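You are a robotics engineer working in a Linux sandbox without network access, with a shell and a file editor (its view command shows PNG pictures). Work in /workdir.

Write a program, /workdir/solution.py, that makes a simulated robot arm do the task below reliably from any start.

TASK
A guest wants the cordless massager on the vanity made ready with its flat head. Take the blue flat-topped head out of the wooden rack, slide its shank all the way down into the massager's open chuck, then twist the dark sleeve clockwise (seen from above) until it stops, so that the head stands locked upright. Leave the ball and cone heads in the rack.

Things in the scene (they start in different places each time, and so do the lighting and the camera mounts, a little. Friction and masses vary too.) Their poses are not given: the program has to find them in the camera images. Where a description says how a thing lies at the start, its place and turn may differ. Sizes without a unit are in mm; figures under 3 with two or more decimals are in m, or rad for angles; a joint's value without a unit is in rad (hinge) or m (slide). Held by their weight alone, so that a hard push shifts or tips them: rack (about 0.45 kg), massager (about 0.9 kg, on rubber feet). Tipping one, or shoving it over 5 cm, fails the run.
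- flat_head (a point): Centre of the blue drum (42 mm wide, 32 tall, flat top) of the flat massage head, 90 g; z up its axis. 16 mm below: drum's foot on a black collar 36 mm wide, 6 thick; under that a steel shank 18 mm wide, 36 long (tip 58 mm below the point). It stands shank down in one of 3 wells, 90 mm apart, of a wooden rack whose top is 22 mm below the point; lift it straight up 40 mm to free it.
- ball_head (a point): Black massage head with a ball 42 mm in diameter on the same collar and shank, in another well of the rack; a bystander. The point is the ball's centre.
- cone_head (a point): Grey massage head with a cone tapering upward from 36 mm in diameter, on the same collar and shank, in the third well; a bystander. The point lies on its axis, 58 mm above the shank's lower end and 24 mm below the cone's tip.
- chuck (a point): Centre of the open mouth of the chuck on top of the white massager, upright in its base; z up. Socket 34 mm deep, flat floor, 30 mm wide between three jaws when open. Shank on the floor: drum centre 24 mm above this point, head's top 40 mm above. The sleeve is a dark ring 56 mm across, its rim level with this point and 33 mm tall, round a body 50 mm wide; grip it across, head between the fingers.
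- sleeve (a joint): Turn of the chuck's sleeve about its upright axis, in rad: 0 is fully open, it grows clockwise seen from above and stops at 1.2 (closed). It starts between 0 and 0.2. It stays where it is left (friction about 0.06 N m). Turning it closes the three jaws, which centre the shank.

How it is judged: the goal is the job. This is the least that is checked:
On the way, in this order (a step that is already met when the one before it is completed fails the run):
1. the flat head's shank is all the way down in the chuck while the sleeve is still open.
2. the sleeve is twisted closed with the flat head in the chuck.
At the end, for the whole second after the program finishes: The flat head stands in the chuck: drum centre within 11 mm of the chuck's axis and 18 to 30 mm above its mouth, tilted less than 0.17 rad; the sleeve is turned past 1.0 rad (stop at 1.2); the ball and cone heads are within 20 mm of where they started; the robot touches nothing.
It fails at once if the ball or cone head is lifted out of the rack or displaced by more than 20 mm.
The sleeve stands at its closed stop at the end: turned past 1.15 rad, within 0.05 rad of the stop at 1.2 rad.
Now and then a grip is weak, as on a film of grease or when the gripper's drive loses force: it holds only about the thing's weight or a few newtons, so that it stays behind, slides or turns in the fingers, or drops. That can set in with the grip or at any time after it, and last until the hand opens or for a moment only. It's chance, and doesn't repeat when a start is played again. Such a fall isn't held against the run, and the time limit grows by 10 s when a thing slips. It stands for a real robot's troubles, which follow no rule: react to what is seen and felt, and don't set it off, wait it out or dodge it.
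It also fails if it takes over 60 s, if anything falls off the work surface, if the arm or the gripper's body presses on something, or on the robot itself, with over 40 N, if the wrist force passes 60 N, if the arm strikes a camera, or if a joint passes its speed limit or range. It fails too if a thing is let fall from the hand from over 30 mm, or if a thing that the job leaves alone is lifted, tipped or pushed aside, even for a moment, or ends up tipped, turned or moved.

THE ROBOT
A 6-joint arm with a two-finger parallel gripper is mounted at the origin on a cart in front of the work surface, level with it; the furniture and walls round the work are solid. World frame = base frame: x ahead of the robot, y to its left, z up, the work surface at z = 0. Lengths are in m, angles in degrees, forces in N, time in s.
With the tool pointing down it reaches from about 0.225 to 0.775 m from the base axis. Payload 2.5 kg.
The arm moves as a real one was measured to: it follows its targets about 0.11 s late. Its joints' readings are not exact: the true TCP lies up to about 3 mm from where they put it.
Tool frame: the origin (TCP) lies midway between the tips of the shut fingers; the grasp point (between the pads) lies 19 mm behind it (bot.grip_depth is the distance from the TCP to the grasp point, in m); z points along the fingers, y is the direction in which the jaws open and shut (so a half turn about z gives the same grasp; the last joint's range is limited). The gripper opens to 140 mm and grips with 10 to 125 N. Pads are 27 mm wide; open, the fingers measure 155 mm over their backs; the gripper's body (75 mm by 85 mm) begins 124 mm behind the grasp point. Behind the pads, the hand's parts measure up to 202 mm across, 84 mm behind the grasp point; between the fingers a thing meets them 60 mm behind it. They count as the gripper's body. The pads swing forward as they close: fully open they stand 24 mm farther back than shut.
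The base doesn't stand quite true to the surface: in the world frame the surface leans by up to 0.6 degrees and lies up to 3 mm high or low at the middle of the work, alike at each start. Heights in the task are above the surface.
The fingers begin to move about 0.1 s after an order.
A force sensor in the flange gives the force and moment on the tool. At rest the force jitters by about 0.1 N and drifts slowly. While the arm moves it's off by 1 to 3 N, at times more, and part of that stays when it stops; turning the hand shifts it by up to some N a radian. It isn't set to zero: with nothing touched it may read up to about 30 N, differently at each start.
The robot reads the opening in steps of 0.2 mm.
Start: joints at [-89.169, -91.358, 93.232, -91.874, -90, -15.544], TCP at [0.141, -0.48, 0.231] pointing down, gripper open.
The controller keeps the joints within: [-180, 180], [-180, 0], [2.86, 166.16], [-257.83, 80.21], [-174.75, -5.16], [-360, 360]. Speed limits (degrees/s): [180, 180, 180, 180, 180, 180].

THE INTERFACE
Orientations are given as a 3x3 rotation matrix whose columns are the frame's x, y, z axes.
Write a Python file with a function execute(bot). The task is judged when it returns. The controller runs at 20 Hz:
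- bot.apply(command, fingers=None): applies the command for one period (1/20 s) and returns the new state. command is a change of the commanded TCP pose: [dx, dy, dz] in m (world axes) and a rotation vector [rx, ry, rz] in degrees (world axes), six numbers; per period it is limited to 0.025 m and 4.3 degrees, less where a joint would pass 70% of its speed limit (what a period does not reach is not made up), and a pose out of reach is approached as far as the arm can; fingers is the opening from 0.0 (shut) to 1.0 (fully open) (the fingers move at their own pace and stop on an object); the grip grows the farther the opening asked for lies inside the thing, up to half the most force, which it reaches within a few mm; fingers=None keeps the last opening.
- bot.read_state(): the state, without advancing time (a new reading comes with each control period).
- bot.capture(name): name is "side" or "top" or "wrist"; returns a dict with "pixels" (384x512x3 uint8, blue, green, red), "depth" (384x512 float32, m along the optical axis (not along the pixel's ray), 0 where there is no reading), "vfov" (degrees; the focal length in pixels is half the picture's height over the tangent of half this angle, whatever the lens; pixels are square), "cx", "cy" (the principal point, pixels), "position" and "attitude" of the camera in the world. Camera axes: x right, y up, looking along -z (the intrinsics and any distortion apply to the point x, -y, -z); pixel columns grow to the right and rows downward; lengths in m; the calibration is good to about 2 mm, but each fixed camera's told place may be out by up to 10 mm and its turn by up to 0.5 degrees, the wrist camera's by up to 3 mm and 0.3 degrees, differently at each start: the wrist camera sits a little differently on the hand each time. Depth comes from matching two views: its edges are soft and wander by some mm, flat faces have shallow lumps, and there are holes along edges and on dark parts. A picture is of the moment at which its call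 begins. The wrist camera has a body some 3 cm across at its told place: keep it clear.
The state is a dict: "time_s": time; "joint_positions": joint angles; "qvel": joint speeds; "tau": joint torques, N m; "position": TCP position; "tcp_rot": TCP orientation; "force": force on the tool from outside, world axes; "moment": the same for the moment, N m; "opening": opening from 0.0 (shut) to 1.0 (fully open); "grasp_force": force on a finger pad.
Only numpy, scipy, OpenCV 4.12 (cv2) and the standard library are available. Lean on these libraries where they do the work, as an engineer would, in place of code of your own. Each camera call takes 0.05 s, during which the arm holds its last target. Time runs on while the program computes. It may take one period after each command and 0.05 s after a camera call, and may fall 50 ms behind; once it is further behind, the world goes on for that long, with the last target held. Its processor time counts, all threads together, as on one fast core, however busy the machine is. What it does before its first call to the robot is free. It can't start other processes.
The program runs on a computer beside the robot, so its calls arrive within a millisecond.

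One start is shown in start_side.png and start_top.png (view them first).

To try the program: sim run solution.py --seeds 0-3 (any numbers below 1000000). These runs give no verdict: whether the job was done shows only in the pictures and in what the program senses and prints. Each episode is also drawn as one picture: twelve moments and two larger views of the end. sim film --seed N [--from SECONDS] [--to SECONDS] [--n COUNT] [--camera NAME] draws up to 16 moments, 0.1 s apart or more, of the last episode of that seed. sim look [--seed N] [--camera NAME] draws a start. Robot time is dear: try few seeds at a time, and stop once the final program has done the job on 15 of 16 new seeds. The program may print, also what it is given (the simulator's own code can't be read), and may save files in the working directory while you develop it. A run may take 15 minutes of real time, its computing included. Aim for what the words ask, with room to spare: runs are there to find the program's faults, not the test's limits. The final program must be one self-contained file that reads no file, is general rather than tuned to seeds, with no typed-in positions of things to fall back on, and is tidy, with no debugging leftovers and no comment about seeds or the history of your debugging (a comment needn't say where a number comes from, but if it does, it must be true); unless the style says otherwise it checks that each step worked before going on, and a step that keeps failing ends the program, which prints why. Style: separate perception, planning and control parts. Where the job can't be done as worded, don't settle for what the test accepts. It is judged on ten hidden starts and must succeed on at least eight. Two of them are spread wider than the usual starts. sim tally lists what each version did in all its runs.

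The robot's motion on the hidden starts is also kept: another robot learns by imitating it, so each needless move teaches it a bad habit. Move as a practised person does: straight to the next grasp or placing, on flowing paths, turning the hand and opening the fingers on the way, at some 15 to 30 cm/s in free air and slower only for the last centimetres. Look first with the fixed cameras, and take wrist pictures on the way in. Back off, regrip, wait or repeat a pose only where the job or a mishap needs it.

View /workdir/start_side.png

View /workdir/start_top.png

```bash
cd /workdir; ls -la; sim --help; sim run --help; sim look --help; sim film --help; nproc; python3 -c "import cv2,scipy,matplotlib"
```

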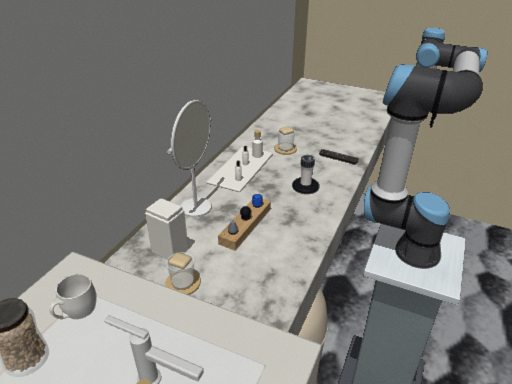

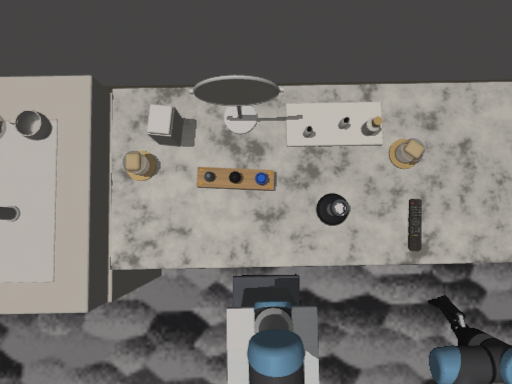

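```text
total 516
drwxr-xr-x  3 agent agent   4096 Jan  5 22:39 .
drwxr-xr-x 23 root  root    4096 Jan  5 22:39 ..
drwxr-xr-x  2 agent agent   4096 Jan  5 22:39 pics
-rw-r--r--  1 agent agent 298710 Jan  1  1970 start_side.png
-rw-r--r--  1 agent agent 213602 Jan  1  1970 start_top.png
usage: sim [-h] {run,look,film,tally} ...

positional arguments:
  {run,look,film,tally}

options:
  -h, --help            show this help message and exit
usage: sim run [-h] [--seeds SEEDS] [--film] program

positional arguments:
  program

options:
  -h, --help     show this help message and exit
  --seeds SEEDS
  --film
usage: sim look [-h] [--seed SEED] [--camera CAMERA]

options:
  -h, --help       show this help message and exit
  --seed SEED
  --camera CAMERA
usage: sim film [-h] [--seed SEED] [--from START] [--to STOP] [--n N]
                [--camera CAMERA]

options:
  -h, --help       show this help message and exit
  --seed SEED
  --from START
  --to STOP
  --n N
  --camera CAMERA
4
Traceback (most recent call last):
  File "<string>", line 1, in <module>
    import cv2,scipy,matplotlib
ModuleNotFoundError: No module named 'matplotlib'
```

```bash
cd /workdir; mkdir -p data; cat > grab.py <<'E'
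import pickle,os,time
def execute(bot):
    d={n:bot.capture(n) for n in ("top","side","wrist")}
    d['top2']=bot.capture('top')
    d['state']=bot.read_state()
    k=int(abs(d['top']['position'][0])*1e7)
    pickle.dump(d,open(f'/workdir/data/s{k}.pkl','wb'))
    print(k,d['state'],bot.grip_depth,[a for a in dir(bot) if a[0]!='_'])
    for n in ("top","side","wrist"): print(n,{k:v for k,v in d[n].items() if k not in('pixels','depth')})
E
sim run grab.py --seeds 0-5; for s in 1 2; do sim look --seed $s; done; ls pics data
```

```text
seed 0: ran (1.5 s)
  peaks (forces smoothed over 0.04 s; joint_speed as a share of its limit): {'wrist_N': 0.02, 'joint_speed': 0.0}
  printed:
    4771326 {'time_s': 0.2, 'joint_positions': array([-89.16965084, -91.35812043,  93.23100487, -91.87378245,
           -90.00021046, -15.5441158 ]), 'qvel': array([-0.02009145,  0.00730128,  0.04407749, -0.03585125, -0.01516678,
            0.00270311]), 'tau': array([ -0.02382281, -22.25498347, -23.72777459,  -2.64799535,
             0.03311163,  -0.04042551]), 'position': array([ 0.14096571, -0.47973039,  0.23120476]), 'tcp_rot': array([[ 2.81913891e-01, -9.59439711e-01, -3.44568611e-06],
           [-9.59439710e-01, -2.81913891e-01, -1.57247907e-05],
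           [ 1.41156018e-05,  7.73896500e-06, -1.00000000e+00]]), 'force': array([  4.7651858 ,   9.1762175 , -15.86778337]), 'moment': array([ 0.31191538, -0.0202579 ,  0.08658672]), 'grasp_force': 0.0, 'opening': 0.9995571428571428} 0.0188 ['PlanningError', 'apply', 'capture', 'grip_depth', 'read_state']
    top {'vfov': 50.12035978213015, 'cx': 255.20784161731888, 'cy': 190.32079403514737, 'position': array([0.47713269, 0.05898737, 1.45071372]), 'attitude': array([[-1.74858541e-04,  9.97409707e-01, -7.19294478e-02],
           [-9.99975424e-01, -6.78523485e-04, -6.97783288e-03],
           [-7.00856407e-03,  7.19264600e-02,  9.97385314e-01]])}
    side {'vfov': 47.56561620805886, 'cx': 262.39629248743233, 'cy': 191.4480496122303, 'position': array([0.02389763, 1.24856459, 1.00965843]), 'attitude': array([[-0.91974503,  0.21023302, -0.33146819],
           [-0.3923858 , -0.5142328 ,  0.76262573],
           [-0.01012271,  0.83148464,  0.55545552]])}
    wrist {'vfov': 51.12524513364274, 'cx': 256.68256682387664, 'cy': 193.87234117946457, 'position': array([ 0.17718009, -0.54892606,  0.45556276]), 'attitude': array([[-9.59415015e-01,  2.74484417e-01,  6.46616859e-02],
           [-2.81997565e-01, -9.34216776e-01, -2.18440811e-01],
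           [ 4.49433188e-04, -2.27809832e-01,  9.73705540e-01]])}
seed 1: ran (1.5 s)
  peaks (forces smoothed over 0.04 s; joint_speed as a share of its limit): {'wrist_N': 0.02, 'joint_speed': 0.0}
  printed:
    4719319 {'time_s': 0.2, 'joint_positions': array([-89.17033839, -91.35812043,  93.23169242, -91.87447   ,
           -90.00021046, -15.5441158 ]), 'qvel': array([ 0.00349986, -0.00532409,  0.00156817, -0.06268839, -0.00057696,
           -0.00568562]), 'tau': array([-5.80338507e-02, -2.22255845e+01, -2.37533805e+01, -2.65953535e+00,
            2.76702790e-02, -3.25031075e-03]), 'position': array([ 0.14095995, -0.47973193,  0.23120006]), 'tcp_rot': array([[ 2.81902378e-01, -9.59443093e-01, -3.44587481e-06],
           [-9.59443093e-01, -2.81902377e-01, -1.57247493e-05],
           [ 1.41156018e-05,  7.73896500e-06, -1.00000000e+00]]), 'force': array([ 1.11361793, -9.33864249, -4.26433688]), 'moment': array([ 0.0180847 , -0.00795241,  0.02502391]), 'grasp_force': 0.0, 'opening': 0.9995571428571428} 0.0188 ['PlanningError', 'apply', 'capture', 'grip_depth', 'read_state']
    top {'vfov': 50.12035978213015, 'cx': 255.20784161731888, 'cy': 190.32079403514737, 'position': array([0.47193198, 0.0498705 , 1.4429982 ]), 'attitude': array([[-0.01915466,  0.99867708, -0.04771995],
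           [-0.99980246, -0.01938576, -0.00438483],
           [-0.00530411,  0.04762653,  0.99885113]])}
    side {'vfov': 47.56561620805886, 'cx': 262.39629248743233, 'cy': 191.4480496122303, 'position': array([0.04168336, 1.25294401, 1.03331001]), 'attitude': array([[-0.92596977,  0.21021728, -0.31366969],
           [-0.37757217, -0.52512395,  0.76268217],
           [-0.0043865 ,  0.82465358,  0.5656211 ]])}
    wrist {'vfov': 51.12524513364274, 'cx': 256.68256682387664, 'cy': 193.87234117946457, 'position': array([ 0.17717864, -0.54892631,  0.45556364]), 'attitude': array([[-9.59415015e-01,  2.74484417e-01,  6.46616859e-02],
           [-2.81997565e-01, -9.34216776e-01, -2.18440811e-01],
           [ 4.49433188e-04, -2.27809832e-01,  9.73705540e-01]])}
seed 2: ran (1.5 s)
  peaks (forces smoothed over 0.04 s; joint_speed as a share of its limit): {'wrist_N': 0.02, 'joint_speed': 0.0}
  printed:
    4618397 {'time_s': 0.2, 'joint_positions': array([-89.16965084, -91.35812043,  93.23100487, -91.87378245,
           -90.00021046, -15.54480335]), 'qvel': array([-0.03591249,  0.05502646,  0.02454925, -0.02868084,  0.05711731,
           -0.02248949]), 'tau': array([-7.21353744e-02, -2.22188268e+01, -2.37406912e+01, -2.64308939e+00,
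           -2.34867742e-02,  1.66745329e-02]), 'position': array([ 0.14096571, -0.47973039,  0.23120476]), 'tcp_rot': array([[ 2.81925404e-01, -9.59436327e-01, -3.44568611e-06],
           [-9.59436327e-01, -2.81925404e-01, -1.57247907e-05],
           [ 1.41155089e-05,  7.73913439e-06, -1.00000000e+00]]), 'force': array([ -0.56338512,  -3.44535559, -13.77990559]), 'moment': array([ 0.06485456, -0.20060673,  0.041313  ]), 'grasp_force': 0.0, 'opening': 0.9995571428571428} 0.0188 ['PlanningError', 'apply', 'capture', 'grip_depth', 'read_state']
    top {'vfov': 50.12035978213015, 'cx': 255.20784161731888, 'cy': 190.32079403514737, 'position': array([0.46183976, 0.04015655, 1.47629612]), 'attitude': array([[-0.03005753,  0.99700788, -0.07121682],
           [-0.99944567, -0.03099839, -0.0121429 ],
           [-0.01431417,  0.07081236,  0.99738694]])}
    side {'vfov': 47.56561620805886, 'cx': 262.39629248743233, 'cy': 191.4480496122303, 'position': array([0.04785263, 1.25039063, 1.02905926]), 'attitude': array([[-0.9179456 ,  0.20485823, -0.33971899],
           [-0.39593957, -0.5263247 ,  0.75247204],
           [-0.0246524 ,  0.82523659,  0.56424891]])}
    wrist {'vfov': 51.12524513364274, 'cx': 256.68256682387664, 'cy': 193.87234117946457, 'position': array([ 0.1771788 , -0.54892607,  0.45556372]), 'attitude': array([[-9.59415015e-01,  2.74484417e-01,  6.46616859e-02],
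           [-2.81997565e-01, -9.34216776e-01, -2.18440811e-01],
           [ 4.49433188e-04, -2.27809832e-01,  9.73705540e-01]])}
seed 3: ran (1.5 s)
  peaks (forces smoothed over 0.04 s; joint_speed as a share of its limit): {'wrist_N': 0.02, 'joint_speed': 0.0}
  printed:
    4766015 {'time_s': 0.2, 'joint_positions': array([-89.16896329, -91.35812043,  93.23169242, -91.87378245,
           -90.00021046, -15.5441158 ]), 'qvel': array([ 0.03563683, -0.00973903,  0.02857194, -0.04286135, -0.01928923,
           -0.03337355]), 'tau': array([-4.97579804e-02, -2.23234768e+01, -2.36912954e+01, -2.63850225e+00,
            1.69546798e-02,  6.11308397e-02]), 'position': array([ 0.1409714 , -0.47972442,  0.23119886]), 'tcp_rot': array([[ 2.81925404e-01, -9.59436327e-01, -3.61954323e-06],
           [-9.59436327e-01, -2.81925404e-01, -3.72609423e-06],
           [ 2.55450898e-06,  4.52320189e-06, -1.00000000e+00]]), 'force': array([4.52846036e+00, 1.22999435e-03, 9.71107917e-01]), 'moment': array([-0.00682006, -0.0606621 ,  0.03503474]), 'grasp_force': 0.0, 'opening': 0.9995571428571428} 0.0188 ['PlanningError', 'apply', 'capture', 'grip_depth', 'read_state']
    top {'vfov': 50.12035978213015, 'cx': 255.20784161731888, 'cy': 190.32079403514737, 'position': array([0.47660152, 0.04002887, 1.4703106 ]), 'attitude': array([[-0.01237103,  0.99838902, -0.05537437],
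           [-0.99988025, -0.01286642, -0.0085985 ],
           [-0.00929712,  0.05526137,  0.99842864]])}
    side {'vfov': 47.56561620805886, 'cx': 262.39629248743233, 'cy': 191.4480496122303, 'position': array([0.0234878 , 1.24974123, 1.02654339]), 'attitude': array([[-0.90350169,  0.25922851, -0.3412994 ],
           [-0.42788045, -0.49995581,  0.75296913],
           [ 0.02455645,  0.82634422,  0.56262973]])}
    wrist {'vfov': 51.12524513364274, 'cx': 256.68256682387664, 'cy': 193.87234117946457, 'position': array([ 0.17717973, -0.54892562,  0.45556341]), 'attitude': array([[-9.59415015e-01,  2.74484417e-01,  6.46616859e-02],
           [-2.81997565e-01, -9.34216776e-01, -2.18440811e-01],
           [ 4.49433188e-04, -2.27809832e-01,  9.73705540e-01]])}
seed 4: ran (1.5 s)
  peaks (forces smoothed over 0.04 s; joint_speed as a share of its limit): {'wrist_N': 0.02, 'joint_speed': 0.0}
  printed:
    4749222 {'time_s': 0.2, 'joint_positions': array([-89.17102594, -91.35812043,  93.23237997, -91.87378245,
           -89.99952291, -15.54480335]), 'qvel': array([ 0.04146708,  0.0184589 ,  0.07669581, -0.07297404,  0.01458902,
            0.01620688]), 'tau': array([-1.38239572e-02, -2.22416259e+01, -2.37747837e+01, -2.64167533e+00,
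            1.63821612e-02, -3.13872991e-02]), 'position': array([ 0.14095819, -0.47972516,  0.23119296]), 'tcp_rot': array([[ 2.81902378e-01, -9.59443093e-01,  8.20545279e-06],
           [-9.59443093e-01, -2.81902377e-01,  8.44639396e-06],
           [-5.79069770e-06, -1.02537235e-05, -1.00000000e+00]]), 'force': array([-11.27629382,  -1.19579288,  -3.63656258]), 'moment': array([-0.06033339,  0.330208  ,  0.09681158]), 'grasp_force': 0.0, 'opening': 0.9995571428571428} 0.0188 ['PlanningError', 'apply', 'capture', 'grip_depth', 'read_state']
    top {'vfov': 50.12035978213015, 'cx': 255.20784161731888, 'cy': 190.32079403514737, 'position': array([0.47492229, 0.04753934, 1.43781651]), 'attitude': array([[-3.55155012e-02,  9.96621001e-01, -7.40623352e-02],
           [-9.99365433e-01, -3.56191718e-02, -7.89928931e-05],
           [-2.71676502e-03,  7.40125322e-02,  9.97253611e-01]])}
    side {'vfov': 47.56561620805886, 'cx': 262.39629248743233, 'cy': 191.4480496122303, 'position': array([0.03051836, 1.25283143, 1.03402616]), 'attitude': array([[-0.90732898,  0.25139863, -0.33697604],
           [-0.41977441, -0.49727032,  0.75928366],
           [ 0.02331468,  0.83037398,  0.55671849]])}
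    wrist {'vfov': 51.12524513364274, 'cx': 256.68256682387664, 'cy': 193.87234117946457, 'position': array([ 0.17717795, -0.54892673,  0.45556379]), 'attitude': array([[-9.59415015e-01,  2.74484417e-01,  6.46616859e-02],
           [-2.81997565e-01, -9.34216776e-01, -2.18440811e-01],
           [ 4.49433188e-04, -2.27809832e-01,  9.73705540e-01]])}
seed 5: ran (1.5 s)
  peaks (forces smoothed over 0.04 s; joint_speed as a share of its limit): {'wrist_N': 0.02, 'joint_speed': 0.0}
  printed:
    4507192 {'time_s': 0.2, 'joint_positions': array([-89.16965084, -91.35743288,  93.23237997, -91.87378245,
           -90.00021046, -15.5441158 ]), 'qvel': array([-0.00070202, -0.00568013,  0.06178023, -0.08603712,  0.044913  ,
            0.02250694]), 'tau': array([-1.08811130e-01, -2.22425004e+01, -2.37634581e+01, -2.68701370e+00,
            1.60979726e-02, -4.90845190e-04]), 'position': array([ 0.14096559, -0.47972265,  0.23118718]), 'tcp_rot': array([[ 2.81913891e-01, -9.59439711e-01, -3.96739162e-06],
           [-9.59439710e-01, -2.81913891e-01,  2.02714289e-05],
           [-2.05676767e-05, -1.90832434e-06, -1.00000000e+00]]), 'force': array([  1.78322433, -10.97758897,  -1.99124021]), 'moment': array([-0.73887608, -0.06196985, -0.33288573]), 'grasp_force': 0.0, 'opening': 0.9995571428571428} 0.0188 ['PlanningError', 'apply', 'capture', 'grip_depth', 'read_state']
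    top {'vfov': 50.12035978213015, 'cx': 255.20784161731888, 'cy': 190.32079403514737, 'position': array([0.45071925, 0.04674001, 1.46908857]), 'attitude': array([[-0.02255246,  0.99646426, -0.08093436],
           [-0.99972779, -0.02296202, -0.00413317],
           [-0.00597697,  0.08081911,  0.99671086]])}
    side {'vfov': 47.56561620805886, 'cx': 262.39629248743233, 'cy': 191.4480496122303, 'position': array([0.05039214, 1.24245715, 1.02128846]), 'attitude': array([[-0.92391634,  0.20343678, -0.32402479],
           [-0.38207514, -0.53472205,  0.75371806],
           [-0.01992923,  0.82017425,  0.57176658]])}
    wrist {'vfov': 51.12524513364274, 'cx': 256.68256682387664, 'cy': 193.87234117946457, 'position': array([ 0.17717979, -0.54892577,  0.45556323]), 'attitude': array([[-9.59415015e-01,  2.74484417e-01,  6.46616859e-02],
           [-2.81997565e-01, -9.34216776e-01, -2.18440811e-01],
           [ 4.49433188e-04, -2.27809832e-01,  9.73705540e-01]])}
6 run
picture: /workdir/pics/look_1.png
picture: /workdir/pics/look_2.png
data:
s4507192.pkl
s4618397.pkl
s4719319.pkl
s4749222.pkl
s4766015.pkl
s4771326.pkl

pics:
look_1.png
look_2.png
```

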